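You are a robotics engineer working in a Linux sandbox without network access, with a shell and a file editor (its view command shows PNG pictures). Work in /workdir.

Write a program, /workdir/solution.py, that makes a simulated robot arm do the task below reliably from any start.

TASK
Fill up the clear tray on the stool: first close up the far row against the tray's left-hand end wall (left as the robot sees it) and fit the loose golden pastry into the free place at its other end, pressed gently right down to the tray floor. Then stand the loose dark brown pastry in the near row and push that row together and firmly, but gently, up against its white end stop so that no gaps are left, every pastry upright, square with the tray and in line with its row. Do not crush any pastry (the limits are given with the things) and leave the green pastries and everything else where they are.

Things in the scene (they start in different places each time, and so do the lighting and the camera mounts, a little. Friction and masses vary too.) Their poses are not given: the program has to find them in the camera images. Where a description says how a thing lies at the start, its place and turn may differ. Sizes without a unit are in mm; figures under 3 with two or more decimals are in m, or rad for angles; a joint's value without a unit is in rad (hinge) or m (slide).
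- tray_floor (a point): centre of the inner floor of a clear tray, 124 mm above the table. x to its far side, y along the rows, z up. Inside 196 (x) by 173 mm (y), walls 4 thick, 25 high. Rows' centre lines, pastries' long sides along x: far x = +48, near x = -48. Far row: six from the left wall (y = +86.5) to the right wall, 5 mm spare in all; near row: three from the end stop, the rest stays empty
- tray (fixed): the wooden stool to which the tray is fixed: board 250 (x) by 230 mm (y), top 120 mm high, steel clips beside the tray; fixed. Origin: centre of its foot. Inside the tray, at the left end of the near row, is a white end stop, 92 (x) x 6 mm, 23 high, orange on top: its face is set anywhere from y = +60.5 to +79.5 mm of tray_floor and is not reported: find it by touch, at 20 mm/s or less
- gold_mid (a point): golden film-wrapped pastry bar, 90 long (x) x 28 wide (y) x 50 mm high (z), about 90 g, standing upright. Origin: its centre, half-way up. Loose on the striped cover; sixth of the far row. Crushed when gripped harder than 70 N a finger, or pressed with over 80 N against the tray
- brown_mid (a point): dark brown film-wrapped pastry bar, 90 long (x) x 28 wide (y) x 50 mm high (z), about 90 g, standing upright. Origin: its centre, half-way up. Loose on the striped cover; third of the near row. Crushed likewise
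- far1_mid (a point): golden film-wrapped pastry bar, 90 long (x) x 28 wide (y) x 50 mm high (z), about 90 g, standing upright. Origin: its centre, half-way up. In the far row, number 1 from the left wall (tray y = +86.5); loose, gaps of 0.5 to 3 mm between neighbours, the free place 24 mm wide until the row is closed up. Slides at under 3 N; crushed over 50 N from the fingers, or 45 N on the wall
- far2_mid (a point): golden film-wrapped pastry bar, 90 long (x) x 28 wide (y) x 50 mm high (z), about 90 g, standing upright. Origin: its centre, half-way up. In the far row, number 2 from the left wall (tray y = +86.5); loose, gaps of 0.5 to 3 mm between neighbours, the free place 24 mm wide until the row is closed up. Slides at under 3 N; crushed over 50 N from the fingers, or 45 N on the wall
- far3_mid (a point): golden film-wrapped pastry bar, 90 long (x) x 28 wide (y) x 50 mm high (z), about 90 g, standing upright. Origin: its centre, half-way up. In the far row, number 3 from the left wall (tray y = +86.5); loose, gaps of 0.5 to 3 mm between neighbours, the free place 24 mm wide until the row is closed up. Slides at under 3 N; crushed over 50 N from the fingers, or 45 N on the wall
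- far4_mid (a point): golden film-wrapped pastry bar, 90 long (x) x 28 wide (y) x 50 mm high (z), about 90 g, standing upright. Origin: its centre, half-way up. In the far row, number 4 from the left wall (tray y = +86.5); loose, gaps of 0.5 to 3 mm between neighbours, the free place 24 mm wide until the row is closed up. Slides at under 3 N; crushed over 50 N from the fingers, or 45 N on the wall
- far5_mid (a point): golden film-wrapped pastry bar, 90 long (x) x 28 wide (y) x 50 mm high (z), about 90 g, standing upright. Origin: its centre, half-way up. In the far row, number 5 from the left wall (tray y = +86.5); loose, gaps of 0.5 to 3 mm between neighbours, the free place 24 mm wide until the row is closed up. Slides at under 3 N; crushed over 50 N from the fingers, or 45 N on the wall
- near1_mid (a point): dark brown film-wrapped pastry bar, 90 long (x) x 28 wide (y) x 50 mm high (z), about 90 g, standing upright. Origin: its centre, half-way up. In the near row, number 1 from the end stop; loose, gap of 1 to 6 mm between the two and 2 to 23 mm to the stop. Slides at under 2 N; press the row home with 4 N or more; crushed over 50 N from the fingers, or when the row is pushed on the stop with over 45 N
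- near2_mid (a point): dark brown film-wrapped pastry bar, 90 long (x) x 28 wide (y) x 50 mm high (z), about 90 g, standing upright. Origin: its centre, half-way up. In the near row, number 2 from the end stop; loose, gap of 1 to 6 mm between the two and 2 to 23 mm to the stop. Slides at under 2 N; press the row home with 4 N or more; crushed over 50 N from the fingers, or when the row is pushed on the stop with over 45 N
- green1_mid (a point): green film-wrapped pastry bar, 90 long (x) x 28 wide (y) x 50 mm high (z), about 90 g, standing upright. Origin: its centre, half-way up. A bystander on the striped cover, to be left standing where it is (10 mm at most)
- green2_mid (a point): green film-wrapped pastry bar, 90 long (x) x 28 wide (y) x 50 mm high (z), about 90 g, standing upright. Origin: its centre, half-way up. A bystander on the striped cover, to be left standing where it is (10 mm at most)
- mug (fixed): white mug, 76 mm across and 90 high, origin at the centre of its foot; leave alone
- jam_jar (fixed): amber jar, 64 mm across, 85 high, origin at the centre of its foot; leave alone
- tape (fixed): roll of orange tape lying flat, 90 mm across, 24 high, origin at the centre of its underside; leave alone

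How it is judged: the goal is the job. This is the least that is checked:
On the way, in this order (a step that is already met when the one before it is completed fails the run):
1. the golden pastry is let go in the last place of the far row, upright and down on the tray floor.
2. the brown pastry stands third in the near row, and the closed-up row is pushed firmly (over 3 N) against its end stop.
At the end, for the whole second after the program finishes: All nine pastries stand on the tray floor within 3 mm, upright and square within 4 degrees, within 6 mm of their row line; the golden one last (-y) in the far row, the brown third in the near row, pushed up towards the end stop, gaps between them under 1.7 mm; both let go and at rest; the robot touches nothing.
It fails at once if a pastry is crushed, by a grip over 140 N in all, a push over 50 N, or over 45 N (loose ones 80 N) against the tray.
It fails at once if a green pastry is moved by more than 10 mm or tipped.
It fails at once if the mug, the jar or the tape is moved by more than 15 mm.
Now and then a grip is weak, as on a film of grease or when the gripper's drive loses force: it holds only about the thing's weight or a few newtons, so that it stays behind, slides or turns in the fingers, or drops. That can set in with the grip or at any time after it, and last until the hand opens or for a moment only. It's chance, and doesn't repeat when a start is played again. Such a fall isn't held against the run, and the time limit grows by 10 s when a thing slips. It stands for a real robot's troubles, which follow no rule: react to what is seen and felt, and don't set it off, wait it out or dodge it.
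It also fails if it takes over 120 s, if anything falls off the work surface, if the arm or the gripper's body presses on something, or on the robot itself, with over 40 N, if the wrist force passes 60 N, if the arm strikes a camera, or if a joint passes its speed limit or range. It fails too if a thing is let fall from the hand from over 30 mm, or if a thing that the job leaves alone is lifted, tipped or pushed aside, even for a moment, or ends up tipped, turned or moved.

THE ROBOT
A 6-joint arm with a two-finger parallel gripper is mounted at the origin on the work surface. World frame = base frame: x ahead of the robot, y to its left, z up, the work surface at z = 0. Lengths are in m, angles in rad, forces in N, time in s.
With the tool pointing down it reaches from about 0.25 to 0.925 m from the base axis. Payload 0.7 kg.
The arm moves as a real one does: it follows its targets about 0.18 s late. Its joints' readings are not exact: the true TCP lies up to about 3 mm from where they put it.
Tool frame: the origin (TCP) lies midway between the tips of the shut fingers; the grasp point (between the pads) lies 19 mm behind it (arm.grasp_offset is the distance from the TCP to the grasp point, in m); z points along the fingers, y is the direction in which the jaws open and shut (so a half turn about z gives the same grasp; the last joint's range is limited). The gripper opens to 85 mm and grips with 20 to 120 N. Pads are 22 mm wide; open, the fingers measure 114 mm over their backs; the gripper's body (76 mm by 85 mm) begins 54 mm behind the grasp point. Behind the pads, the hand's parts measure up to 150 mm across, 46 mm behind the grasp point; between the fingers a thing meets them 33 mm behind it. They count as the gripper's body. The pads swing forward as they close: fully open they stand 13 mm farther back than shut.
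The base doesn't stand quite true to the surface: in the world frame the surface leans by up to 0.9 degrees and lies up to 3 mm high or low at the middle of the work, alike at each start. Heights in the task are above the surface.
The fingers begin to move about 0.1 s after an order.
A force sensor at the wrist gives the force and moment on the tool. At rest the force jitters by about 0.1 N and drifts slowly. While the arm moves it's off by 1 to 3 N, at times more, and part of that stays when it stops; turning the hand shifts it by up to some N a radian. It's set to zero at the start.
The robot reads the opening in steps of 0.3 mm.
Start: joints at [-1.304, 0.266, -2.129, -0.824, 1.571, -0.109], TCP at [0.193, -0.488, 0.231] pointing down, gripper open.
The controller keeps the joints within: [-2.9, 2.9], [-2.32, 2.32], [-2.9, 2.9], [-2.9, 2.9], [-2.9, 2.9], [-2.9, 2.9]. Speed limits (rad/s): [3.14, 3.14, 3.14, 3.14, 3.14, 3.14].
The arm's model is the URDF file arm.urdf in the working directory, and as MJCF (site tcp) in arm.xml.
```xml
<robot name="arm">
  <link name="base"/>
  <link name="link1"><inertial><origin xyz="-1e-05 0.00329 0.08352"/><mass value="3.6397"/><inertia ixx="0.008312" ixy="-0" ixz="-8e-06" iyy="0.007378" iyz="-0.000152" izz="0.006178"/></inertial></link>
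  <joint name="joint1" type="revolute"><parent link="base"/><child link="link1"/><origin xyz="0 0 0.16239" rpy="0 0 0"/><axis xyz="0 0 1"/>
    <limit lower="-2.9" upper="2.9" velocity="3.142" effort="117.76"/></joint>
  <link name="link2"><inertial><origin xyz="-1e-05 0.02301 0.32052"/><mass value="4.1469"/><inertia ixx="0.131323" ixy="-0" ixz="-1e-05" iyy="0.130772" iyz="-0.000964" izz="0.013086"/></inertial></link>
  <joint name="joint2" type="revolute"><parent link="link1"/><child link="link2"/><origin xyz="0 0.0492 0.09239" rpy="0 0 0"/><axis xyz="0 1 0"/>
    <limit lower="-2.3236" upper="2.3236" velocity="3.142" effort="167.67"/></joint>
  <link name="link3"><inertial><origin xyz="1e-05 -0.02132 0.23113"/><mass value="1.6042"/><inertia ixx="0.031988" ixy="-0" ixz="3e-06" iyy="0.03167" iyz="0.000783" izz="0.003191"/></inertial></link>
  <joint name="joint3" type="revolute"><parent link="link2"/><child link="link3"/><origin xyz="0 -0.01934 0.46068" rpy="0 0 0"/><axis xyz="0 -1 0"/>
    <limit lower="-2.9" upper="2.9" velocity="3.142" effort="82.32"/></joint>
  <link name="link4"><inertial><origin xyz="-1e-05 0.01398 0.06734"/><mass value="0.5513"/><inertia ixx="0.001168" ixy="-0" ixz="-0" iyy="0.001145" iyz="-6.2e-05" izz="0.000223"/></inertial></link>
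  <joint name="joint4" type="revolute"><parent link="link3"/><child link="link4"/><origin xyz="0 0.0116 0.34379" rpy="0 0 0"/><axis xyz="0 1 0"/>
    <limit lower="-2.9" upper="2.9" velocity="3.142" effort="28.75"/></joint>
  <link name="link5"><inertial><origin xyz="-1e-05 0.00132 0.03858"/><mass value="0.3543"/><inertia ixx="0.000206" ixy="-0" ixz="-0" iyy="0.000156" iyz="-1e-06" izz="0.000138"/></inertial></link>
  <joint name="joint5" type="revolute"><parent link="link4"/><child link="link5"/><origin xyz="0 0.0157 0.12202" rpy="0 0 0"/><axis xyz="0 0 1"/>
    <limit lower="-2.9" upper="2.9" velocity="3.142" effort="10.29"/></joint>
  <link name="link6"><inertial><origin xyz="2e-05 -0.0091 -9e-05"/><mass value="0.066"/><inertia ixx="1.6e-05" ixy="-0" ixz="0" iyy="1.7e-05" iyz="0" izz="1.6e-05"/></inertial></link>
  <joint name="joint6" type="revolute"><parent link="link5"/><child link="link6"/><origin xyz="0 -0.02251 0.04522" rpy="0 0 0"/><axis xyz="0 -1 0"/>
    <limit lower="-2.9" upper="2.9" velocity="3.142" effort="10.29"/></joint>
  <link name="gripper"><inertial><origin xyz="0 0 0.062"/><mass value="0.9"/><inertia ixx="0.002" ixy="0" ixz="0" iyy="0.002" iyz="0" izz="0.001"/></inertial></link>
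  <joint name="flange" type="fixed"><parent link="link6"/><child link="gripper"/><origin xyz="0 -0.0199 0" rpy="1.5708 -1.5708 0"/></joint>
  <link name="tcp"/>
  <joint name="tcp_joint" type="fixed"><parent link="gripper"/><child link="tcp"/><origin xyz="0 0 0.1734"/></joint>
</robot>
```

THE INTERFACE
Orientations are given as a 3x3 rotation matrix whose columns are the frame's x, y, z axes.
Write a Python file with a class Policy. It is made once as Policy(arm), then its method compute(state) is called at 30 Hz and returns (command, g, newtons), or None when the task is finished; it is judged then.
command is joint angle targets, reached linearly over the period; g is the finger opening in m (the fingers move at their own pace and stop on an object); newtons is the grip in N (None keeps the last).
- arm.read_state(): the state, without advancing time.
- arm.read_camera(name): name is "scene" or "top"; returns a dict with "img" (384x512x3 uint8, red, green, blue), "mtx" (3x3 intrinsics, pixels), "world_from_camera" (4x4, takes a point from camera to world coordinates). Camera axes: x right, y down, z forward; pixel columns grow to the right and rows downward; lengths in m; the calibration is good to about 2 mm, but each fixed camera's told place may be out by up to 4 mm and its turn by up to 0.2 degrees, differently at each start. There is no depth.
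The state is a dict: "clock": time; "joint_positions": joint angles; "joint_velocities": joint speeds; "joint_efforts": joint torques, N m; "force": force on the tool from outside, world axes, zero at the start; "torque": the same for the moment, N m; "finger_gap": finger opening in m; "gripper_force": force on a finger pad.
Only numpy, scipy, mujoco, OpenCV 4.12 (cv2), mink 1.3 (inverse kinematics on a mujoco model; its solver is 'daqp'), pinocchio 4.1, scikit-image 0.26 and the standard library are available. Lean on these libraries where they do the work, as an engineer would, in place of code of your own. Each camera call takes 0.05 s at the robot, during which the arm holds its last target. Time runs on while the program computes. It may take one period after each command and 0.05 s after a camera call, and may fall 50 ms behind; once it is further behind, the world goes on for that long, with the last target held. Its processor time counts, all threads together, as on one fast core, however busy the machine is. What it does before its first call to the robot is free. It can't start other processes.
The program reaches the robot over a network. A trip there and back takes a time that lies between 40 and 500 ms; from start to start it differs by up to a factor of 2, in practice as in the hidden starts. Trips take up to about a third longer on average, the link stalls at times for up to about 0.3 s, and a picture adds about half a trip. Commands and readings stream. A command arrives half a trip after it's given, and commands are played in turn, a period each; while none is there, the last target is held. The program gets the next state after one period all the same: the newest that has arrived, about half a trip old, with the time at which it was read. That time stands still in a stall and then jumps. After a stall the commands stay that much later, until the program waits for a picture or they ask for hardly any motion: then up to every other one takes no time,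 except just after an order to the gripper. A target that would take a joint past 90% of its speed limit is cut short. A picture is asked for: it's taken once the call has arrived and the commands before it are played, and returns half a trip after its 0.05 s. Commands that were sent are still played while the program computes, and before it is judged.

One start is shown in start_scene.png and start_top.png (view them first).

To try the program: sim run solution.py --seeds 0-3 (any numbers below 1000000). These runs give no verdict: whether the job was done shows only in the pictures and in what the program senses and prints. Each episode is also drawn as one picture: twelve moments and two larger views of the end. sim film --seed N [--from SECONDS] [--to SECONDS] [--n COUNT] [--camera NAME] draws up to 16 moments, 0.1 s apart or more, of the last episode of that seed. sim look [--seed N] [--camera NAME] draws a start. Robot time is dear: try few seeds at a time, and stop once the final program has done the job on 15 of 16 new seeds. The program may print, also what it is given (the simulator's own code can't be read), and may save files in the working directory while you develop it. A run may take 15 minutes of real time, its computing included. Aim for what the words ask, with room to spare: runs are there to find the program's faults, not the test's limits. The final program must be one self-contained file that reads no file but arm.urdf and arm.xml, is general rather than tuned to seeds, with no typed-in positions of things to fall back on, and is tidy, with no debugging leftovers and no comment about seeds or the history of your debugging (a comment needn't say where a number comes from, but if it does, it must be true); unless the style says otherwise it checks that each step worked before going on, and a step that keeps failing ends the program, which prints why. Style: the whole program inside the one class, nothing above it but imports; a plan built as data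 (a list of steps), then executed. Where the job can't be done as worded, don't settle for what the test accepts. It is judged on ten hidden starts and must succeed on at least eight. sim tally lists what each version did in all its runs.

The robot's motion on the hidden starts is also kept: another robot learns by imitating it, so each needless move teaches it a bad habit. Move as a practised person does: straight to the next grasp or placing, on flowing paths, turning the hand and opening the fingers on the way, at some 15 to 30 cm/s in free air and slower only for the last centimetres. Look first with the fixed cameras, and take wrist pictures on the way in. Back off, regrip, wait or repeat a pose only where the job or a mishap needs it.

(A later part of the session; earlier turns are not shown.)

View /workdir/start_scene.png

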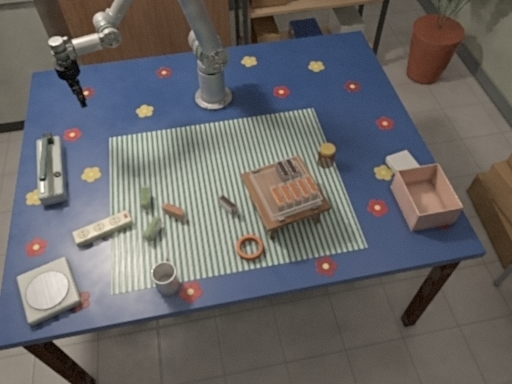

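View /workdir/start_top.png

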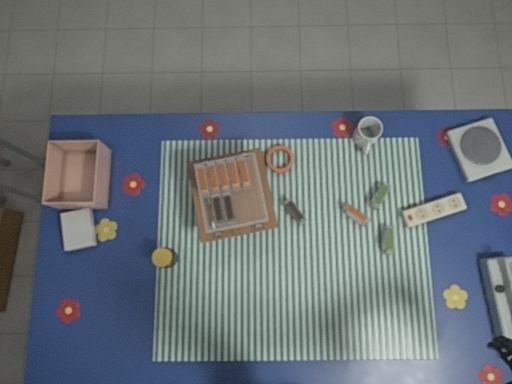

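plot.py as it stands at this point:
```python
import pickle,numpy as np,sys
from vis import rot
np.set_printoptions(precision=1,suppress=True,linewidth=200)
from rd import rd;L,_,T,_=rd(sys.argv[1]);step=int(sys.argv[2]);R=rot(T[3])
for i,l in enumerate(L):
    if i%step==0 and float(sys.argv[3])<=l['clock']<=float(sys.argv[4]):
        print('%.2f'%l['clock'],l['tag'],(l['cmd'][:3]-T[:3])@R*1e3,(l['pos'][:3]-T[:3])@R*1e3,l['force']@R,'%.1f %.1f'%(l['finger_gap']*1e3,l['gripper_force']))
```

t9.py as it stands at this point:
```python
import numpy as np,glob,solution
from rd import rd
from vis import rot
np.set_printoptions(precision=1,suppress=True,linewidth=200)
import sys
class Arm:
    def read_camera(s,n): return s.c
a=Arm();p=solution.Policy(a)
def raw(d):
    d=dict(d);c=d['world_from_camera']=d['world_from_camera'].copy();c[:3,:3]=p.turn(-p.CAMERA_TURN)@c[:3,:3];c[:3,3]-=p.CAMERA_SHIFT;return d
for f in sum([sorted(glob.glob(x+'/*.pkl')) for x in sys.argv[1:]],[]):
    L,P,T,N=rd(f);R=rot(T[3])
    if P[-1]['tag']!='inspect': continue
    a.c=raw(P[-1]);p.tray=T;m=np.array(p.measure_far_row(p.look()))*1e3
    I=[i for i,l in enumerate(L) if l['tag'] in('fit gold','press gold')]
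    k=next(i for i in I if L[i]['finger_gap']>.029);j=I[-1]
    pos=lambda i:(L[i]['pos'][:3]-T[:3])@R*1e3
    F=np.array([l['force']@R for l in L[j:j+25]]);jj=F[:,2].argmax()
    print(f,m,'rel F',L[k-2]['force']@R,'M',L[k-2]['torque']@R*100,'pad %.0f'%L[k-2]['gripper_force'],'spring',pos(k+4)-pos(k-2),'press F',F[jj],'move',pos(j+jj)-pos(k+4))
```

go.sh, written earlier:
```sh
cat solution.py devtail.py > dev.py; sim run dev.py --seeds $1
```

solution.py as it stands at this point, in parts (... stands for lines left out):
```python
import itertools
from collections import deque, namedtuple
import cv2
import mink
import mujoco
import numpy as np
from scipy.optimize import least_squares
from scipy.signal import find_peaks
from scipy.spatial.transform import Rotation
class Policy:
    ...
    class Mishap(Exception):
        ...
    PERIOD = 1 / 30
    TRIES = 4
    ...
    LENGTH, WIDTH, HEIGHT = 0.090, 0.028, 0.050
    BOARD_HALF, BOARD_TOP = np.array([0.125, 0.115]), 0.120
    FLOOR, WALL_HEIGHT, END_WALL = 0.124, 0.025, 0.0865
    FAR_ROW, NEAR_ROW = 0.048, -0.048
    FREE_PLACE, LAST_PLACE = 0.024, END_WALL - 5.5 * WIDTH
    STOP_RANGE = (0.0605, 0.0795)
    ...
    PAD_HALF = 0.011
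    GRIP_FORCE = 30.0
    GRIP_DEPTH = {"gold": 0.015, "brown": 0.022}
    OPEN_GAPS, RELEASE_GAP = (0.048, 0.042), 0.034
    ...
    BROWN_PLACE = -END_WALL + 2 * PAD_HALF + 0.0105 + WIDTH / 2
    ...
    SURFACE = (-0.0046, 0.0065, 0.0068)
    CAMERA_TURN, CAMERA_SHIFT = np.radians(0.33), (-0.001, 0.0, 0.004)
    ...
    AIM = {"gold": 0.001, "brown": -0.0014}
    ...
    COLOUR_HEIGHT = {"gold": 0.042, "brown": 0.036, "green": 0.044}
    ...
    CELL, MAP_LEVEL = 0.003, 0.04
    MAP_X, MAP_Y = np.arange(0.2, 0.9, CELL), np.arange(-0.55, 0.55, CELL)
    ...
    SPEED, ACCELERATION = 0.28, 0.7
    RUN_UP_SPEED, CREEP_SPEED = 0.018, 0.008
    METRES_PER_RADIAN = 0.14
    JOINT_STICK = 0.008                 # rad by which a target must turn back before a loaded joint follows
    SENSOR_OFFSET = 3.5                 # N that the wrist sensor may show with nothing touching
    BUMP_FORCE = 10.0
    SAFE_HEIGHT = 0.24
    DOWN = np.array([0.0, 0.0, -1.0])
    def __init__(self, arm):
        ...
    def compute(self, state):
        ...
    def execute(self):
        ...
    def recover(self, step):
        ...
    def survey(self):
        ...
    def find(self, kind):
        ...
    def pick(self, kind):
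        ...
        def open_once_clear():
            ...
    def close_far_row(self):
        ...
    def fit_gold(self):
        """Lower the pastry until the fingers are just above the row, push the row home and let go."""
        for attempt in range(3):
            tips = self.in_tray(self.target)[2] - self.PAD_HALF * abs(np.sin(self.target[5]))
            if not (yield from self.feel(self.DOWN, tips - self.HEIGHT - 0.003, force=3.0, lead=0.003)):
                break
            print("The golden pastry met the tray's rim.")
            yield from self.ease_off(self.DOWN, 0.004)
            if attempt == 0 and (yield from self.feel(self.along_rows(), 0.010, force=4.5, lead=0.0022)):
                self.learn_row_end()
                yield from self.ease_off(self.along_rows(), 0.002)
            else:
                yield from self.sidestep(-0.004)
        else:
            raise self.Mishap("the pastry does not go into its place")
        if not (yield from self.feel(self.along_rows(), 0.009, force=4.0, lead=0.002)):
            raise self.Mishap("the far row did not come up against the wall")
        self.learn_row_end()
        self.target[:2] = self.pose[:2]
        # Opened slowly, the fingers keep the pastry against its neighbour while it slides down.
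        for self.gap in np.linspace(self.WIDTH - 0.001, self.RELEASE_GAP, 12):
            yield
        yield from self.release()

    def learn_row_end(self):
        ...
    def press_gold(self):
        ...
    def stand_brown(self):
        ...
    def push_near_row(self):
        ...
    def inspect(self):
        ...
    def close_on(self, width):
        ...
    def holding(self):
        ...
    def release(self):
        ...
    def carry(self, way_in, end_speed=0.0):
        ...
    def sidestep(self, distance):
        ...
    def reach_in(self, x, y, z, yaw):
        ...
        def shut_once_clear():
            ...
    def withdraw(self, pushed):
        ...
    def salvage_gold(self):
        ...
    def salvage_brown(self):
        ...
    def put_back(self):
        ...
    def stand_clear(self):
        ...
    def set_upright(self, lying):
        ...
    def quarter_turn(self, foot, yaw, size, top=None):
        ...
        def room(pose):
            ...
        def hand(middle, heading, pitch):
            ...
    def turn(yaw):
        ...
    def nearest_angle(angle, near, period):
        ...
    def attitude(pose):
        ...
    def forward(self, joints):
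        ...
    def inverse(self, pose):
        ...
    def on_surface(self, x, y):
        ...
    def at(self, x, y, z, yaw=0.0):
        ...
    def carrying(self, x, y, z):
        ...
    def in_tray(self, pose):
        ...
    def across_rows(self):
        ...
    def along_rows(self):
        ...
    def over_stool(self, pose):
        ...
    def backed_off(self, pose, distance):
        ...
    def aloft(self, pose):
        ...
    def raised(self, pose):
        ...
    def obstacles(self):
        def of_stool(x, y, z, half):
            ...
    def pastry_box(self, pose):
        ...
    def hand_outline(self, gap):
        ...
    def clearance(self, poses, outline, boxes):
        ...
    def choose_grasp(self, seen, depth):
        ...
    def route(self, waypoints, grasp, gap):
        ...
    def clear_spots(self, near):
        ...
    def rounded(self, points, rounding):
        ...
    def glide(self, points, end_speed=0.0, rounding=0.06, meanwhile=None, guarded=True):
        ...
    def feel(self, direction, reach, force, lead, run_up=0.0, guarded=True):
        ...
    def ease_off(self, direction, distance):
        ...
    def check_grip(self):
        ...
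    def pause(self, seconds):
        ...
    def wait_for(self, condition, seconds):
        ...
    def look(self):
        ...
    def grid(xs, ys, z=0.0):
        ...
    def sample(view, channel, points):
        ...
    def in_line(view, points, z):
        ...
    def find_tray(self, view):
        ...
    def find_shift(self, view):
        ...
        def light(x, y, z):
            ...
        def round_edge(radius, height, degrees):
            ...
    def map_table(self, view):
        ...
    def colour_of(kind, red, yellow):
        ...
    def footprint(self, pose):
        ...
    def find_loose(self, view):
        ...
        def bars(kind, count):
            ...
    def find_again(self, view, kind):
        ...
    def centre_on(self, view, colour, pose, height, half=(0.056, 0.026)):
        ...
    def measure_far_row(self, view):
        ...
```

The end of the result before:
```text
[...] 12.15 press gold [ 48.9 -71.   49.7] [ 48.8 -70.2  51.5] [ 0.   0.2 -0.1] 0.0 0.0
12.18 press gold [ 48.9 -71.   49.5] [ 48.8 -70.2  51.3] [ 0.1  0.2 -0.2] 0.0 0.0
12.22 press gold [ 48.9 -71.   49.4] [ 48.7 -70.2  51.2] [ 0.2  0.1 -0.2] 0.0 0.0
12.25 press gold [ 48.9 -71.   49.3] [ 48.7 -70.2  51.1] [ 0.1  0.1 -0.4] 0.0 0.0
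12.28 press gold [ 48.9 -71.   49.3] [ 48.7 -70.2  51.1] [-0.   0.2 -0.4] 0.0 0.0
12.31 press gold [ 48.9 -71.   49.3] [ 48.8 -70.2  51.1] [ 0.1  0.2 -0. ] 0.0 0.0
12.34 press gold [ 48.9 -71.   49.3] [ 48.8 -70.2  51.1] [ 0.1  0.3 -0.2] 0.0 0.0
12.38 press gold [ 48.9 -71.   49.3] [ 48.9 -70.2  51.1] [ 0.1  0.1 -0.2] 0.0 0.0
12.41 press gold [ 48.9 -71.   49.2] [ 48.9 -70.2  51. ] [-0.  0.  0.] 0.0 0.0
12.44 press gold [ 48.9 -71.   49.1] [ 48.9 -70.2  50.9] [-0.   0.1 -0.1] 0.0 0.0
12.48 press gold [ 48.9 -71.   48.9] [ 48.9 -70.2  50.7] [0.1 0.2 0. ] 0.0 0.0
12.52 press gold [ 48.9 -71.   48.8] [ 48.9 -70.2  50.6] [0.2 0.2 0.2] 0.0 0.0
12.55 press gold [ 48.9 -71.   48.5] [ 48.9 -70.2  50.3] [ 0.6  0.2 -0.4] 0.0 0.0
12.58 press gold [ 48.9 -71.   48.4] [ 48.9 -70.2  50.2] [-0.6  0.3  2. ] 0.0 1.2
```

```bash
cd /workdir && python - <<'E'
s=open('solution.py').read()
def sub(a,b):
    global s
    assert s.count(a)==1,a; s=s.replace(a,b)
sub("""        self.target[:2] = self.pose[:2]
        # Opened slowly, the fingers keep the pastry against its neighbour while it slides down.
        for self.gap in np.linspace(self.WIDTH - 0.001, self.RELEASE_GAP, 12):
            yield
""","""        # Let go under load, the pastry would pivot on its neighbour's edge and land away from it.
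        yield from self.ease_off(self.along_rows(), 0.0003)
""")
open('solution.py','w').write(s)
E
python plot.py 473_56 4 15 38 | cut -c1-130; mkdir -p runs_v2b; mv runs/* runs_v2b/; sh go.sh 14,137,181; python t9.py runs; python plot.py 591_157 2 10.2 12.6;python plot.py 473_56 2 10.2 12.6
```

```text
15.03 pick brown [ -15.2 -263.     1.2] [  25.4 -148.3   58.4] [-1.   0.4 -0.3] 48.1 0.0
15.12 pick brown [ -19.6 -276.8  -19.5] [  18.6 -169.1   50.5] [-0.5  0.8  0.4] 48.1 0.0
15.33 pick brown [ -21.3 -281.9  -44. ] [   1.3 -222.8   29.9] [-0.7 -0.5  0.1] 48.1 0.0
15.46 pick brown [ -21.3 -282.   -68.1] [  -7.  -248.4   17.4] [-0.9 -0.4 -0.5] 48.1 0.0
15.60 pick brown [ -21.3 -282.   -82.5] [ -13.8 -267.8    1. ] [-0.9 -0.   0.4] 48.1 0.0
15.71 pick brown [ -21.3 -282.   -90.9] [ -16.2 -277.   -12.2] [-0.3  0.7  0.2] 48.1 0.0
15.86 pick brown [ -21.3 -282.   -95.8] [ -18.  -283.6  -38.1] [-1.  -0.5  0.2] 48.1 0.0
15.97 pick brown [ -21.3 -282.   -97.9] [ -18.9 -284.5  -58.7] [-0.8  0.2 -0.9] 48.1 0.0
16.12 pick brown [ -21.3 -282.   -97.9] [ -19.2 -284.6  -75.9] [-0.8  0.2 -0.4] 48.1 0.0
16.23 pick brown [ -21.3 -282.   -97.9] [ -19.9 -284.1  -85.5] [-1.2  0.7 -0.5] 48.1 0.0
16.40 pick brown [ -21.3 -282.   -97.9] [ -21.  -283.2  -94. ] [-0.7  0.2 -0.3] 48.1 0.0
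16.51 pick brown [ -21.3 -282.   -97.9] [ -21.3 -283.   -96.4] [-0.5  0.3 -0.3] 48.1 0.0
16.60 pick brown [ -21.3 -282.   -97.9] [ -21.5 -283.   -97.2] [-0.5  0.2 -0.2] 39.8 0.0
16.80 stand brown [ -21.3 -282.   -94.3] [ -21.3 -283.2  -97.2] [-0.5  0.1  2.4] 27.3 30.3
16.94 stand brown [ -21.3 -282.   -78.8] [ -21.4 -283.2  -97.2] [-0.4  0.3  2.1] 27.3 30.0
17.07 stand brown [ -21.3 -282.   -51.2] [ -21.5 -283.1  -97.7] [-0.5 -0.1  0.5] 27.8 4.8
17.19 stand brown [ -21.8 -278.6  -24.2] [ -21.6 -283.   -97.8] [-0.3  0.5  0.6] 27.8 4.7
17.30 stand brown [ -23.4 -266.8   -1.5] [ -23.1 -281.9  -97.6] [-0.5  0.8 -1.2] 27.8 4.5
17.42 stand brown [ -26.  -246.7   17.4] [ -23.2 -281.4  -88.7] [-0.8  0.5 -1.1] 27.8 3.3
17.60 stand brown [ -27.7 -233.7   26.9] [ -24.1 -280.2  -57.5] [-0.9  0.8 -0.1] 12.0 0.0
17.73 stand brown [ -27.7 -233.7   39.4] [ -25.2 -276.4  -33. ] [-0.7 -0.3  0.4] 0.0 0.0
17.81 stand brown [ -27.7 -233.7   64.3] [ -24.8 -271.6  -17.2] [-0.4 -0.2  0.3] 0.0 0.0
17.99 stand brown [ -29.3 -233.    92.1] [ -25.5 -250.    12.5] [-0.2  0.9  0.9] 0.0 0.0
18.14 stand brown [ -38.6 -228.6  109. ] [ -27.3 -236.6   25.9] [0.2 0.2 0.1] 0.0 0.0
18.25 stand brown [ -56.8 -219.9  116.7] [ -30.8 -232.7   33.7] [-1.1  0.5 -0.5] 0.0 0.0
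18.38 stand brown [ -85.  -206.5  117.1] [ -31.4 -231.9   54.6] [-0.9  0.  -1. ] 0.0 0.0
18.53 stand brown [-118.8 -190.5  117.1] [ -32.7 -231.1   84. ] [-1.   0.2  0.3] 0.0 0.0
18.65 stand brown [-152.5 -174.5  117.1] [ -38.7 -227.3  101.1] [-0.9  0.2  0. ] 0.0 0.0
18.80 stand brown [-184.4 -159.3  117.1] [ -54.3 -218.1  114.1] [-0.8  0.  -0. ] 0.0 0.0
18.93 stand brown [-206.2 -149.   117.1] [ -79.9 -205.6  115.6] [0.4 0.1 0.7] 0.0 0.0
19.06 stand brown [-219.1 -142.8  117.1] [-112.6 -190.2  115.8] [-0.8 -0.2  0. ] 0.0 0.0
19.21 stand brown [-226.6 -139.3  117.1] [-149.3 -173.3  117.1] [-0.4  0.2  0.4] 0.0 0.0
19.32 stand brown [-231.1 -137.1  117.1] [-176.5 -160.6  117.4] [-1.3  0.7  0.1] 0.0 0.0
19.41 stand brown [-232.9 -136.3  117.1] [-192.2 -153.3  117.5] [-1.5  0.3 -0.6] 0.0 0.0
19.41 stand brown [-232.9 -136.3  117.1] [-192.2 -153.3  117.5] [-1.5  0.3 -0.6] 0.0 0.0
19.73 stand brown [-232.9 -136.3  117.1] [-224.2 -138.8  117.3] [-1.   0.5 -0.3] 0.0 0.0
20.38 pick brown [-230.2 -138.1  115.7] [-232.8 -136.3  117.1] [-0.7  0.3 -0. ] 0.0 0.0
20.48 pick brown [-218.6 -146.2  109.3] [-232.9 -136.3  117.1] [-0.7  0.5 -0.1] 0.0 0.0
20.67 pick brown [-197.6 -160.7   97.8] [-232.9 -136.3  117.1] [-0.9  0.2 -0. ] 0.0 0.0
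20.80 pick brown [-169.8 -179.8   82.7] [-231.7 -137.2  117.1] [-1.1  0.5  0.4] 15.9 0.0
20.90 pick brown [-141.8 -199.2   67.4] [-226.8 -141.   114.5] [-1.7  0.8  0.3] 30.7 0.0
20.98 pick brown [-113.8 -218.5   52.1] [-221.2 -145.3  109.9] [-1.5  0.8  0.7] 41.9 0.0
21.18 pick brown [ -85.8 -237.9   36.8] [-196.8 -163.9   94. ] [-1.1  0.6  0.3] 48.1 0.0
21.32 pick brown [ -58.9 -256.4   21.6] [-174.2 -179.9   83. ] [-0.7  0.5  0.5] 48.1 0.0
21.45 pick brown [ -40.1 -269.4    5. ] [-147.6 -198.6   68.4] [-1.2 -0.2  0.6] 48.1 0.0
21.57 pick brown [ -27.8 -277.9  -16.1] [-121.8 -216.7   54. ] [-0.6  0.2  0.1] 48.1 0.0
21.73 pick brown [ -22.6 -281.5  -41.1] [ -90.6 -238.7   36.8] [-0.8 -0.5  1.1] 48.1 0.0
21.79 pick brown [ -22.3 -281.7  -66.1] [ -77.2 -248.    29.2] [-0.4  0.2  0.7] 48.1 0.0
21.98 pick brown [ -22.3 -281.7  -81.3] [ -48.3 -268.3    6.6] [-0.2  0.3  1.1] 48.1 0.0
22.04 pick brown [ -22.3 -281.7  -90.2] [ -40.8 -273.6   -3.1] [-0.7 -0.5  0.3] 48.1 0.0
22.23 pick brown [ -22.3 -281.7  -95.4] [ -28.9 -281.9  -36.5] [-0.1  0.   0.5] 48.1 0.0
22.40 pick brown [ -22.3 -281.7  -97.7] [ -26.9 -283.4  -65.6] [-0.8  0.3 -0.8] 48.1 0.0
22.52 pick brown [ -22.3 -281.7  -97.9] [ -26.4 -283.7  -79.8] [-0.6  0.6  0.1] 48.1 0.0
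22.66 pick brown [ -22.3 -281.7  -97.9] [ -25.6 -282.6  -89.4] [-0.9  0.6 -0.1] 48.1 0.0
22.79 pick brown [ -22.3 -281.7  -97.9] [ -24.1 -282.   -94.7] [-1.   1.  -0.2] 48.1 0.0
22.92 pick brown [ -22.3 -281.7  -97.9] [ -23.1 -281.7  -97. ] [-0.9  0.3  0.2] 48.1 0.0
23.02 pick brown [ -22.3 -281.7  -97.9] [ -22.7 -281.6  -97.5] [-0.5  0.3 -0. ] 38.5 0.0
23.19 stand brown [ -22.3 -281.7  -96.3] [ -22.1 -281.8  -97.4] [-1.1  0.4  1.8] 27.3 30.6
23.31 stand brown [ -22.3 -281.7  -83.9] [ -22.1 -281.8  -97.4] [-1.   0.4  2. ] 27.3 30.6
23.43 stand brown [ -22.3 -281.7  -59. ] [ -22.1 -281.8  -97.4] [-1.1  0.5  2. ] 27.3 30.6
23.52 stand brown [ -22.6 -279.9  -30.5] [ -22.1 -281.8  -97.4] [-1.6  0.5  5.6] 27.3 31.1
23.68 stand brown [ -23.8 -270.1   -6.6] [ -22.6 -281.5  -97.4] [-0.3  0.1 -0.9] 27.3 30.3
23.77 stand brown [ -26.1 -252.1   13.2] [ -23.7 -280.7  -93.5] [-0.6  0.2 -1.6] 27.3 30.3
23.77 stand brown [ -29.6 -225.2   29.4] [ -23.7 -280.7  -93.5] [-0.6  0.2 -1.6] 27.3 30.3
24.11 stand brown [ -33.9 -191.9   45.6] [ -22.4 -279.6  -34.4] [-0.5  0.1  0.7] 27.3 30.0
24.22 stand brown [ -38.1 -158.5   61.7] [ -22.6 -278.5  -27.3] [-0.8  0.4 -0.7] 27.8 12.2
24.35 stand brown [ -42.4 -125.2   77.8] [ -23.5 -274.3  -18.1] [-1.2 -0.1 -2. ] 27.8 10.2
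24.52 stand brown [-46.7 -91.9  93.9] [ -22.8 -257.5    8.8] [-1.5 -0.6  0.5] 27.0 1.3
24.62 stand brown [-47.7 -84.1 101. ] [ -24.5 -241.6   21.1] [-0.6  0.2  0.1] 12.5 0.0
24.73 stand brown [-49.  -83.9 110.5] [ -27.6 -215.6   35.5] [-0.4  0.1  0.2] 0.0 0.0
24.92 stand brown [-62.6 -81.8 115.7] [ -33.1 -170.3   57.9] [-0.4  1.7  0.7] 0.0 0.0
25.02 stand brown [-89.6 -77.8 117.1] [ -36.4 -143.1   71.2] [-0.2  0.9 -0.3] 0.0 0.0
25.18 stand brown [-126.   -72.4  117.1] [ -41.  -106.1   89.3] [-0.9  1.2  0.4] 0.0 0.0
25.32 stand brown [-160.1  -67.4  117.1] [-45.9 -87.8  99.6] [-1.1  1.   0.5] 0.0 0.0
25.43 stand brown [-182.6  -64.1  117.1] [-49.5 -84.8 104.4] [-1.1  0.3  0.1] 0.0 0.0
25.54 stand brown [-195.8  -62.1  117.1] [-53.6 -83.5 112.8] [ 0.2 -0.1  0.5] 0.0 0.0
25.73 stand brown [-203.6  -60.9  117.1] [-83.6 -76.9 118.5] [-0.1  0.7  0.9] 0.0 0.0
25.86 stand brown [-208.2  -60.3  117.1] [-115.1  -72.3  119.2] [-0.7  1.1 -0.7] 0.0 0.0
25.98 stand brown [-209.7  -60.   117.1] [-146.5  -67.9  119.7] [-1.   0.2 -0.5] 0.0 0.0
26.11 stand brown [-209.7  -60.   117.1] [-170.6  -64.4  120. ] [-1.6 -0.2  0.2] 0.0 0.0
26.24 stand brown [-209.7  -60.   117.1] [-187.3  -62.   119.9] [-0.4 -0.1 -0.4] 0.0 0.0
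26.96 pick brown [-207.4  -62.3  115.7] [-209.6  -60.1  117.1] [-0.6  0.4 -0.2] 0.0 0.0
27.07 pick brown [-197.4  -72.2  109.2] [-209.6  -60.1  117.1] [-0.6  0.3 -0.1] 0.0 0.0
27.14 pick brown [-179.4  -90.1   97.6] [-209.6  -60.1  117.1] [-0.8  0.4 -0. ] 0.0 0.0
27.34 pick brown [-155.6 -113.7   82.3] [-209.6  -60.6  117.1] [-1.1  0.7  0.3] 12.0 0.0
27.48 pick brown [-131.6 -137.6   66.8] [-204.4  -65.2  115.4] [-1.2  0.7  0.6] 32.0 0.0
27.63 pick brown [-107.5 -161.5   51.3] [-190.4  -79.3  105.3] [-0.9  0.1  0.6] 48.1 0.0
27.77 pick brown [ -83.5 -185.3   35.8] [-172.4  -98.1   90.9] [-1.3  0.4  0.8] 48.1 0.0
27.88 pick brown [ -60.9 -207.7   20.4] [-152.2 -118.1   78. ] [-0.6  0.8  0.4] 48.1 0.0
28.02 pick brown [ -45.3 -223.2    3. ] [-128.5 -141.7   62.7] [-0.3  1.1 -0.2] 48.1 0.0
28.16 pick brown [ -35.6 -232.9  -18.2] [-103.1 -167.    46.3] [-0.4  0.1  0.5] 48.1 0.0
28.26 pick brown [ -31.7 -236.8  -43.9] [ -85.2 -184.7   34.6] [-0.5 -0.2  0.2] 48.1 0.0
28.36 pick brown [ -31.6 -236.8  -68. ] [ -69.  -200.9   23. ] [-1.   0.2  0.3] 48.1 0.0
28.55 pick brown [ -31.6 -236.8  -82.3] [ -47.4 -222.6   -1.7] [-0.1  0.1 -0.2] 48.1 0.0
28.63 pick brown [ -31.6 -236.8  -90.7] [ -41.5 -228.3  -13.1] [-0.4  0.4  0.3] 48.1 0.0
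28.81 pick brown [ -31.6 -236.8  -95.6] [ -35.2 -234.5  -44.1] [-0.1 -0.1  0.2] 48.1 0.0
28.91 pick brown [ -31.6 -236.8  -97.6] [ -34.  -235.6  -61.4] [-0.3  0.5  0.2] 48.1 0.0
29.07 pick brown [ -31.6 -236.8  -97.6] [ -33.2 -236.1  -80.1] [-1.   0.6  0.3] 48.1 0.0
29.23 pick brown [ -31.6 -236.8  -97.6] [ -33.1 -236.2  -90.6] [-0.5  0.1 -0.2] 48.1 0.0
29.36 pick brown [ -31.6 -236.8  -97.6] [ -33.2 -236.1  -95.5] [-0.6  0.5  0. ] 48.1 0.0
29.48 pick brown [ -31.6 -236.8  -97.6] [ -32.8 -236.4  -97.2] [-0.7  0.4  0.1] 48.1 0.0
29.62 pick brown [ -31.6 -236.8  -97.6] [ -32.1 -236.8  -97.4] [-0.5  0.3  0.2] 32.2 0.0
29.77 stand brown [ -31.6 -236.8  -91.4] [ -31.6 -237.1  -97.2] [-1.1  0.7  2.2] 27.3 30.9
29.87 stand brown [ -31.6 -236.8  -72.7] [ -31.6 -237.1  -97.2] [-0.8  0.7  2.2] 27.3 30.9
30.02 stand brown [ -31.6 -236.7  -43.3] [ -31.6 -237.1  -97.2] [-0.9  0.5  2. ] 27.3 30.9
30.17 stand brown [ -32.3 -231.1  -16.5] [ -31.8 -237.   -97.2] [-0.2  0.3 -0. ] 27.3 30.6
30.28 stand brown [ -33.9 -216.9    7.1] [ -33.  -236.2  -91. ] [-0.4  0.1 -1.4] 27.3 30.5
30.43 stand brown [ -36.4 -194.9   26.8] [ -33.  -236.2  -68.9] [-1.3  0.2 -1.6] 27.3 30.5
30.57 stand brown [ -39.8 -164.2   45.4] [ -33.  -236.1  -39.2] [-0.6 -0.8 -1. ] 27.3 30.5
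30.67 stand brown [ -43.4 -132.4   64.3] [ -33.8 -231.8  -19.3] [-1.2  0.2 -1.4] 27.3 30.5
30.82 stand brown [ -47.  -100.6   83.1] [ -32.8 -216.    10. ] [-0.5 -0.3 -0.8] 27.3 30.5
30.90 stand brown [-50.3 -71.6  99. ] [ -33.4 -203.9   21.8] [-0.7 -0.2 -1. ] 27.3 30.5
31.07 stand brown [-52.5 -51.7 104.9] [ -37.2 -167.8   45.7] [-0.1  0.2 -1.1] 27.3 30.5
31.22 stand brown [-53.6 -42.4 100.3] [ -40.8 -132.2   67.1] [-0.1  0.3 -1.2] 27.3 30.5
31.36 stand brown [-53.6 -41.2  85.2] [-45.2 -98.5  86.1] [-0.1  0.8 -0.6] 27.3 30.5
31.38 stand brown [-52.9 -41.2  71.1] [-46.2 -92.8  88.9] [-0.2  1.  -0.4] 27.3 30.5
31.62 stand brown [-51.6 -41.2  62.9] [-50.4 -54.9 103.2] [-0.4  0.8 -0.6] 27.3 30.5
31.75 stand brown [-50.2 -41.2  58.2] [-51.9 -45.7 101.6] [-1.3  0.3 -0.5] 27.3 30.5
31.88 stand brown [-49.7 -41.2  56.3] [-52.3 -42.9  97.6] [-1.1  0.1  0.6] 27.3 30.5
31.99 stand brown [-49.7 -41.2  56.3] [-52.4 -42.3  87.1] [-0.8  0.2 -0.7] 27.3 30.5
32.13 stand brown [-49.7 -41.2  56.3] [-52.2 -42.   73. ] [-1.2  0.4 -1.4] 27.3 30.5
32.28 stand brown [-49.7 -41.2  56.3] [-50.9 -41.8  63.5] [-0.6 -0.  -0.8] 27.3 30.5
32.43 stand brown [-49.7 -41.2  56. ] [-50.  -41.5  58.4] [-0.8  0.5 -1. ] 27.3 30.5
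32.48 stand brown [-49.7 -41.2  54.9] [-49.9 -41.4  57.7] [-0.6  0.4 -1. ] 27.3 30.5
32.68 stand brown [-49.7 -41.2  53.8] [-49.6 -41.2  56.7] [-0.7  0.4 -1. ] 27.3 30.5
32.82 stand brown [-49.7 -41.2  53.5] [-49.6 -41.2  56.5] [-0.9  0.3 -0.8] 27.3 30.5
32.91 stand brown [-49.7 -41.2  53.1] [-49.6 -41.2  56.1] [-0.9  0.5 -0.7] 27.3 30.5
33.02 stand brown [-49.7 -41.2  52.2] [-49.7 -41.2  55.2] [-0.6  0.3 -0.6] 27.3 30.5
33.23 stand brown [-49.7 -41.2  51.1] [-49.7 -41.2  53.7] [-0.8  0.4 -0.7] 27.3 30.5
33.36 stand brown [-49.7 -41.2  50.2] [-49.7 -41.2  53.2] [-0.9  0.5 -0.7] 27.3 30.5
33.48 stand brown [-49.7 -41.2  49.8] [-49.7 -41.2  52.8] [-0.9  0.5 -0.6] 27.3 30.5
33.62 stand brown [-49.7 -41.2  49.3] [-49.7 -41.2  51.9] [-0.8  0.6 -0.7] 27.3 30.5
33.76 stand brown [-49.7 -41.2  46.9] [-49.7 -41.2  50.8] [-0.8  0.8 -0.8] 27.3 30.5
33.89 stand brown [-49.7 -41.2  44.5] [-49.7 -41.2  50.1] [-0.8  0.5 -1. ] 27.3 30.5
34.03 stand brown [-49.7 -41.2  42.1] [-49.7 -41.2  49.6] [-0.7  0.4 -0.8] 27.3 30.5
34.08 stand brown [-49.7 -41.2  39.7] [-49.6 -41.2  49.3] [-0.7  0.1 -0.6] 27.3 30.5
34.27 stand brown [-49.7 -41.2  37.3] [-49.7 -41.2  46.4] [-0.9  0.5 -0.8] 27.3 30.5
34.42 stand brown [-49.7 -41.2  34.9] [-49.7 -41.2  43.8] [-1.1  0.5 -0.8] 27.3 30.5
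34.55 stand brown [-49.7 -41.2  32.5] [-49.7 -41.2  41.4] [-0.7  0.3 -0.7] 27.3 30.5
34.65 stand brown [-49.7 -41.2  30.1] [-49.7 -41.2  39.6] [-0.9  0.1 -1. ] 27.3 30.5
34.80 stand brown [-49.7 -41.2  29.3] [-49.7 -41.2  37. ] [-0.4  0.6 -0.6] 27.3 30.5
34.95 stand brown [-49.7 -41.2  29.3] [-49.7 -41.2  34.3] [-0.8  0.3 -0.6] 27.3 30.5
35.07 stand brown [-49.7 -41.2  29.3] [-49.7 -41.2  32.2] [-0.8  0.4 -0.6] 27.3 30.5
35.23 stand brown [-49.7 -41.2  28.5] [-49.8 -41.2  29.7] [-0.9  0.2 -0.7] 27.3 30.5
35.35 stand brown [-49.7 -41.2  27.6] [-49.7 -41.2  29.4] [-0.5  0.1 -0.6] 27.3 30.5
35.48 stand brown [-49.7 -41.2  27.6] [-49.7 -41.2  29.4] [-0.8  0.2 -0.7] 27.3 30.5
35.61 stand brown [-49.7 -41.2  27.4] [-49.6 -41.2  29.2] [-0.9  0.5 -0.6] 27.3 30.5
35.67 stand brown [-49.7 -41.2  27. ] [-49.6 -41.2  28.8] [-0.9  0.4 -0.8] 27.3 30.5
35.87 stand brown [-49.7 -41.2  28.1] [-49.3 -41.3  28.1] [-2.1  0.4  3.3] 27.3 31.0
36.02 stand brown [-49.7 -41.2  28.1] [-49.1 -41.3  28.1] [-2.3  0.6  5.4] 27.3 31.3
36.15 stand brown [-49.7 -41.2  28.1] [-48.9 -41.4  28.1] [-2.7  0.6  7.1] 27.3 31.5
36.28 push near row [-49.7 -41.2  34.3] [-48.6 -41.4  28. ] [-0.4  0.4  1.7] 27.8 9.1
36.41 push near row [-49.7 -41.2  52.3] [-49.4 -41.3  27.5] [-0.6  0.2 -0.2] 34.1 0.0
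36.56 push near row [-49.7 -42.   63.4] [-50.  -41.1  27. ] [-0.7  0.3  0. ] 34.1 0.0
36.67 push near row [-49.5 -44.5  64. ] [-51.6 -40.9  26.6] [-0.7  0.8 -0.4] 34.1 0.0
36.78 push near row [-49.3 -48.8  64. ] [-53.7 -40.5  32.7] [-1.2  0.7 -1.2] 34.1 0.0
36.88 push near row [-49.  -54.2  64. ] [-53.  -40.6  44.5] [-0.6  0.4 -0.2] 34.1 0.0
37.08 push near row [-48.7 -59.6  64. ] [-52.  -40.8  60. ] [-0.1  0.1  0.4] 34.1 0.0
37.18 push near row [-48.4 -65.   64. ] [-52.1 -41.5  61.1] [-0.3 -0.  -0. ] 34.1 0.0
37.34 push near row [-48.2 -69.5  64. ] [-51.9 -46.2  61.4] [-1.2 -0.6  0.1] 25.7 0.0
37.43 push near row [-48.1 -72.2  63.7] [-51.6 -49.7  61.7] [-1.1 -0.9 -0.4] 12.0 0.0
37.56 push near row [-48.  -73.2  54.4] [-51.3 -54.6  62.1] [-1.5 -0.3  0.7] 0.0 0.0
37.76 push near row [-48.  -73.2  35.6] [-50.7 -61.8  62.9] [-1.5 -0.4  0.6] 0.0 0.0
37.89 push near row [-48.  -73.2  23.8] [-50.5 -64.3  63.1] [-1.1 -0.5 -0.4] 0.0 0.0
37.98 push near row [-48.  -73.2  16.8] [-50.4 -66.3  63.3] [-0.8 -0.8  0.2] 0.0 0.0
seed 14: ran (32.76 s, 0.22 s of it while the program computed)
  peaks (forces smoothed over 0.04 s; joint_speed as a share of its limit): {'wrist_N': 11.72, 'joint_speed': 0.63}
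  printed:
      log 591_157
      gap, x [ 0.8 -1.9]  | pick gold 4.1s shift [ 1.5 -0.5] | fit gold 11.6s shift [ 1.9 -3.2] | press gold 13.0s | stand brown 22.6s
    The tray is filled.
seed 137: ran (40.21 s, 0.2 s of it while the program computed)
  peaks (forces smoothed over 0.04 s; joint_speed as a share of its limit): {'wrist_N': 14.77, 'joint_speed': 0.64}
  printed:
      log 473_56
      tilt [ 0. 20.]
      gap, x [ 3.5 -1. ]  | pick gold 5.0s shift [0. 0.] | fit gold 11.8s shift [ 0.1 -1.2] | press gold 14.2s | stand brown 23.8s
    The far row has a gap.
    The tray is filled.
seed 181: ran (40.33 s, 0.21 s of it while the program computed)
  peaks (forces smoothed over 0.04 s; joint_speed as a share of its limit): {'wrist_N': 15.44, 'joint_speed': 0.64}
  printed:
      log 493_73
      tilt [ 0. 30.]
      gap, x [3.8 0.2]  | pick gold 4.8s shift [0. 0.] | fit gold 11.1s shift [ 0.1 -1.8] | press gold 13.5s | stand brown 22.9s
    The far row has a gap.
    The tray is filled.
seed 14 drawn, picture: /workdir/pics/film_51_14.png
seed 137 drawn, picture: /workdir/pics/film_51_137.png
seed 181 drawn, picture: /workdir/pics/film_51_181.png
3 run
runs/473_56.pkl [ 3.5 -1. ] rel F [-0.9 -4.9 -0.2] M [-100.6  -33.8   43.5] pad 31 spring [ 0.1  0.8 -0.1] press F [-2.4  1.2 10.6] move [ 1.8 -1.1 -6.9]
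runs/493_73.pkl [3.8 0.2] rel F [ 0.6 -0.  -1.2] M [  0.9 -37.5  -1. ] pad 31 spring [0. 0. 0.] press F [-0.3 -0.1  9. ] move [ 2.9  0.7 -8.4]
runs/591_157.pkl [ 0.8 -1.9] rel F [ 0.3 -5.4 -0.6] M [-114.6   -1.3   17.2] pad 31 spring [0.1 0.9 0. ] press F [ 2.2 -0.1  7.5] move [ 0.4 -0.5 -3. ]
10.26 fit gold [ 49.3 -69.   53. ] [ 49.3 -71.   53.8] [ 0.3 -6.6  0.2] 27.3 31.3
10.32 fit gold [ 49.3 -69.   53. ] [ 49.3 -71.   53.5] [ 0.2 -6.7  0.1] 27.3 31.3
10.38 fit gold [ 49.3 -69.   53. ] [ 49.3 -71.   53.3] [-0.  -6.4  0.3] 27.3 31.3
10.45 fit gold [ 49.3 -68.9  53. ] [ 49.3 -71.   53.1] [ 0.  -6.5  0.2] 27.3 31.3
10.52 fit gold [ 49.3 -68.7  53. ] [ 49.3 -71.   53.1] [ 0.2 -8.4  0.2] 27.3 31.3
10.58 fit gold [ 49.3 -76.5  53. ] [ 49.4 -70.9  53.2] [ 0.4 -9.2  0.4] 27.3 31.3
10.63 fit gold [ 49.3 -76.5  53. ] [ 49.4 -70.9  53.2] [ 0.3 -9.7  0.3] 27.3 31.3
10.70 fit gold [ 49.3 -76.5  53. ] [ 49.4 -70.9  53.2] [  0.2 -10.2   0.5] 27.3 31.3
10.78 fit gold [ 49.3 -71.2  53. ] [ 49.4 -70.8  53.2] [ -0.2 -10.2   0.6] 27.3 31.3
10.83 fit gold [ 49.3 -71.2  53. ] [ 49.4 -70.8  53.2] [  0.1 -10.6   0.6] 27.3 31.3
10.88 fit gold [ 49.3 -71.2  53. ] [ 49.4 -70.8  53.2] [  0.  -10.4   0.6] 27.3 31.3
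10.99 fit gold [ 49.3 -71.2  53. ] [ 49.4 -70.9  53.2] [ 1.1 -4.9 -0.6] 27.3 31.2
11.03 fit gold [ 49.3 -71.2  53. ] [ 49.4 -70.9  53.1] [ 0.9 -4.3 -0.9] 27.3 31.2
11.10 fit gold [ 49.3 -71.2  53. ] [ 49.4 -70.9  53.1] [ 0.6 -4.4 -0.9] 27.3 31.2
11.16 fit gold [ 49.3 -71.2  53. ] [ 49.4 -70.9  53.2] [ 0.8 -5.1 -0.8] 27.3 31.2
11.22 fit gold [ 49.3 -71.2  53. ] [ 49.4 -70.9  53.1] [ 0.6 -5.3 -0.6] 27.3 31.2
11.29 fit gold [ 49.3 -71.2  53. ] [ 49.4 -70.9  53.2] [ 0.5 -5.2 -0.5] 27.3 31.2
11.38 fit gold [ 49.3 -71.2  53. ] [ 49.4 -70.9  53.1] [ 0.5 -5.4 -0.5] 27.3 31.2
11.40 fit gold [ 49.3 -71.2  53. ] [ 49.4 -70.9  53.2] [ 0.3 -5.2 -0.4] 27.3 31.2
11.47 fit gold [ 49.3 -71.2  53. ] [ 49.4 -70.9  53.2] [ 0.3 -5.2 -0.7] 27.3 31.2
11.57 fit gold [ 49.3 -71.2  53. ] [ 49.4 -70.9  53.1] [ 0.1 -5.4 -0.3] 27.3 31.2
11.63 press gold [ 49.3 -71.2  53. ] [ 49.4 -70.9  53.2] [ 0.3 -5.4 -0.6] 27.3 31.2
11.72 press gold [ 49.3 -71.2  53. ] [ 49.5 -70.3  53.1] [ 0.3  0.5 -0.4] 29.6 0.1
11.78 press gold [ 49.3 -71.2  53. ] [ 49.5 -70.   53.2] [ 0.1  0.7 -0.2] 33.8 0.0
11.86 press gold [ 49.3 -71.2  52.7] [ 49.5 -70.   53.2] [ 0.1  0.2 -0.1] 34.1 0.0
11.93 press gold [ 49.3 -71.2  52.2] [ 49.5 -70.   53.1] [ 0.2  0.2 -0.3] 34.1 0.0
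11.99 press gold [ 49.3 -71.2  51.7] [ 49.5 -70.   53.2] [ 0.1 -0.1 -0.3] 34.1 0.0
12.06 press gold [ 49.3 -71.2  51.4] [ 49.5 -70.   53.2] [ 0.2  0.1 -0.3] 34.1 0.0
12.12 press gold [ 49.3 -71.2  51.4] [ 49.5 -70.   53.2] [ 0.   0.2 -0.5] 25.7 0.0
12.19 press gold [ 49.3 -71.2  51.3] [ 49.5 -70.   53.2] [ 0.1  0.2 -0.3] 15.6 0.0
12.25 press gold [ 49.3 -71.2  51.2] [ 49.5 -70.   53.2] [ 0.1 -0.1 -0.4] 7.0 0.0
12.32 press gold [ 49.3 -71.2  50.9] [ 49.3 -70.   52.9] [0.2 0.1 0.2] 0.3 0.0
12.38 press gold [ 49.3 -71.2  50.4] [ 49.  -69.9  52.2] [ 0.   0.4 -0.1] 0.0 0.0
12.45 press gold [ 49.3 -71.2  49.9] [ 48.8 -69.9  51.5] [ 0.1 -0.  -0.1] 0.0 0.0
12.53 press gold [ 49.3 -71.2  49.4] [ 48.9 -69.9  51.2] [ 0.4  0.1 -0.2] 0.0 0.0
12.59 press gold [ 49.3 -71.2  49.3] [ 49.  -70.1  51.1] [ 0.4  0.3 -0. ] 0.0 0.0
10.22 fit gold [ 47.1 -67.9  56.8] [ 47.  -69.9  57.5] [-0.7 -0.3 -0.9] 27.3 30.7
10.28 fit gold [ 47.1 -67.9  56.8] [ 47.  -69.9  57.1] [-0.7 -0.5 -0.9] 27.3 30.7
10.35 fit gold [ 47.1 -67.7  56.8] [ 47.  -69.8  56.9] [-1.  -1.  -0.8] 27.3 30.7
10.42 fit gold [ 47.1 -67.4  56.8] [ 47.1 -69.5  56.8] [-1.  -1.1 -0.8] 27.3 30.7
10.48 fit gold [ 47.1 -67.1  56.8] [ 47.1 -69.1  56.8] [-1.1 -1.  -0.7] 27.3 30.7
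10.55 fit gold [ 47.1 -66.7  56.8] [ 47.1 -68.7  56.8] [-1.  -3.  -0.5] 27.3 30.7
10.59 fit gold [ 47.1 -66.7  56.8] [ 47.2 -68.7  56.8] [-1.1 -4.  -0.4] 27.3 30.7
10.66 fit gold [ 47.1 -66.7  56.8] [ 47.2 -68.7  56.8] [-1.1 -4.4 -0. ] 27.3 30.7
10.76 fit gold [ 47.1 -73.2  56.8] [ 47.2 -68.6  56.8] [-0.9 -5.6  0. ] 27.3 30.8
10.82 fit gold [ 47.1 -73.2  56.8] [ 47.2 -68.6  56.8] [-0.9 -6.2  0.1] 27.3 30.8
10.88 fit gold [ 47.1 -73.2  56.8] [ 47.2 -68.6  56.8] [-1.2 -7.5  0.6] 27.3 30.8
10.94 fit gold [ 47.1 -69.   56.8] [ 47.3 -68.5  56.8] [-0.9 -8.6  0.2] 27.3 30.8
11.01 fit gold [ 47.1 -69.   56.8] [ 47.3 -68.5  56.9] [-1.2 -9.1  0.1] 27.3 30.8
11.07 fit gold [ 47.1 -69.   56.8] [ 47.3 -68.5  56.9] [-1.1 -9.3  0.1] 27.3 30.8
11.13 fit gold [ 47.1 -69.   56.8] [ 47.3 -68.5  56.9] [-1.  -8.2  0.2] 27.3 30.8
11.21 fit gold [ 47.1 -69.   56.8] [ 47.3 -68.6  56.9] [-0.3 -6.1 -0.6] 27.3 30.8
11.28 fit gold [ 47.1 -69.   56.8] [ 47.3 -68.6  56.8] [-0.6 -3.7 -0.6] 27.3 30.8
11.35 fit gold [ 47.1 -69.   56.8] [ 47.3 -68.6  56.8] [-0.4 -3.6 -0.8] 27.3 30.8
11.42 fit gold [ 47.1 -69.   56.8] [ 47.3 -68.6  56.8] [-0.3 -3.6 -0.7] 27.3 30.8
11.48 fit gold [ 47.1 -69.   56.8] [ 47.3 -68.6  56.9] [-0.4 -4.1 -0.4] 27.3 30.8
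11.53 fit gold [ 47.1 -69.   56.8] [ 47.3 -68.6  56.8] [-0.7 -4.5 -0.5] 27.3 30.8
11.60 fit gold [ 47.1 -69.   56.8] [ 47.3 -68.6  56.8] [-0.7 -5.1 -0.4] 27.3 30.8
11.69 fit gold [ 47.1 -69.   56.8] [ 47.3 -68.6  56.8] [-0.7 -4.7 -0.4] 27.3 30.8
11.75 fit gold [ 47.1 -69.   56.8] [ 47.3 -68.6  56.9] [-0.7 -5.  -0.6] 27.3 30.8
11.82 press gold [ 47.1 -69.   56.7] [ 47.3 -68.6  56.8] [-0.9 -5.  -0.5] 27.3 30.8
11.86 press gold [ 47.1 -68.9  56.6] [ 47.3 -68.6  56.9] [-0.9 -4.9 -0.2] 27.3 30.8
11.93 press gold [ 47.2 -68.9  56.2] [ 47.4 -67.8  56.8] [-0.8  1.8  0.5] 30.7 0.0
11.97 press gold [ 47.4 -68.9  55.7] [ 47.4 -67.7  56.8] [-1.2  0.9  0.2] 33.8 0.0
12.03 press gold [ 47.6 -68.8  55.2] [ 47.4 -67.8  56.8] [-1.   0.1  0.6] 34.1 0.0
12.13 press gold [ 47.7 -68.8  54.9] [ 47.4 -67.8  56.8] [-1.3  0.3  0.4] 34.1 0.0
12.21 press gold [ 47.8 -68.7  54.6] [ 47.1 -67.7  56.5] [-1.1  0.4  0.3] 32.5 0.0
12.28 press gold [ 47.9 -68.7  54.4] [ 47.2 -67.7  55.4] [-1.   0.3  0.7] 23.1 0.0
12.35 press gold [ 47.9 -68.7  54.2] [ 47.4 -67.7  53.2] [-0.1  0.1  0.6] 12.0 0.0
12.41 press gold [ 48.  -68.7  54.1] [ 48.  -67.5  52.3] [-0.9  1.9  2.9] 3.1 1.5
12.47 press gold [ 48.  -68.7  54.1] [ 47.8 -67.5  51.9] [-0.9  0.2  2.3] 0.0 1.1
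12.53 press gold [ 48.  -68.7  54. ] [ 47.6 -67.5  51.7] [-0.5  0.   0.6] 0.0 0.3
12.54 press gold [ 48.  -68.7  53.7] [ 47.6 -67.5  51.7] [-1.   0.4  0.3] 0.0 0.3
```

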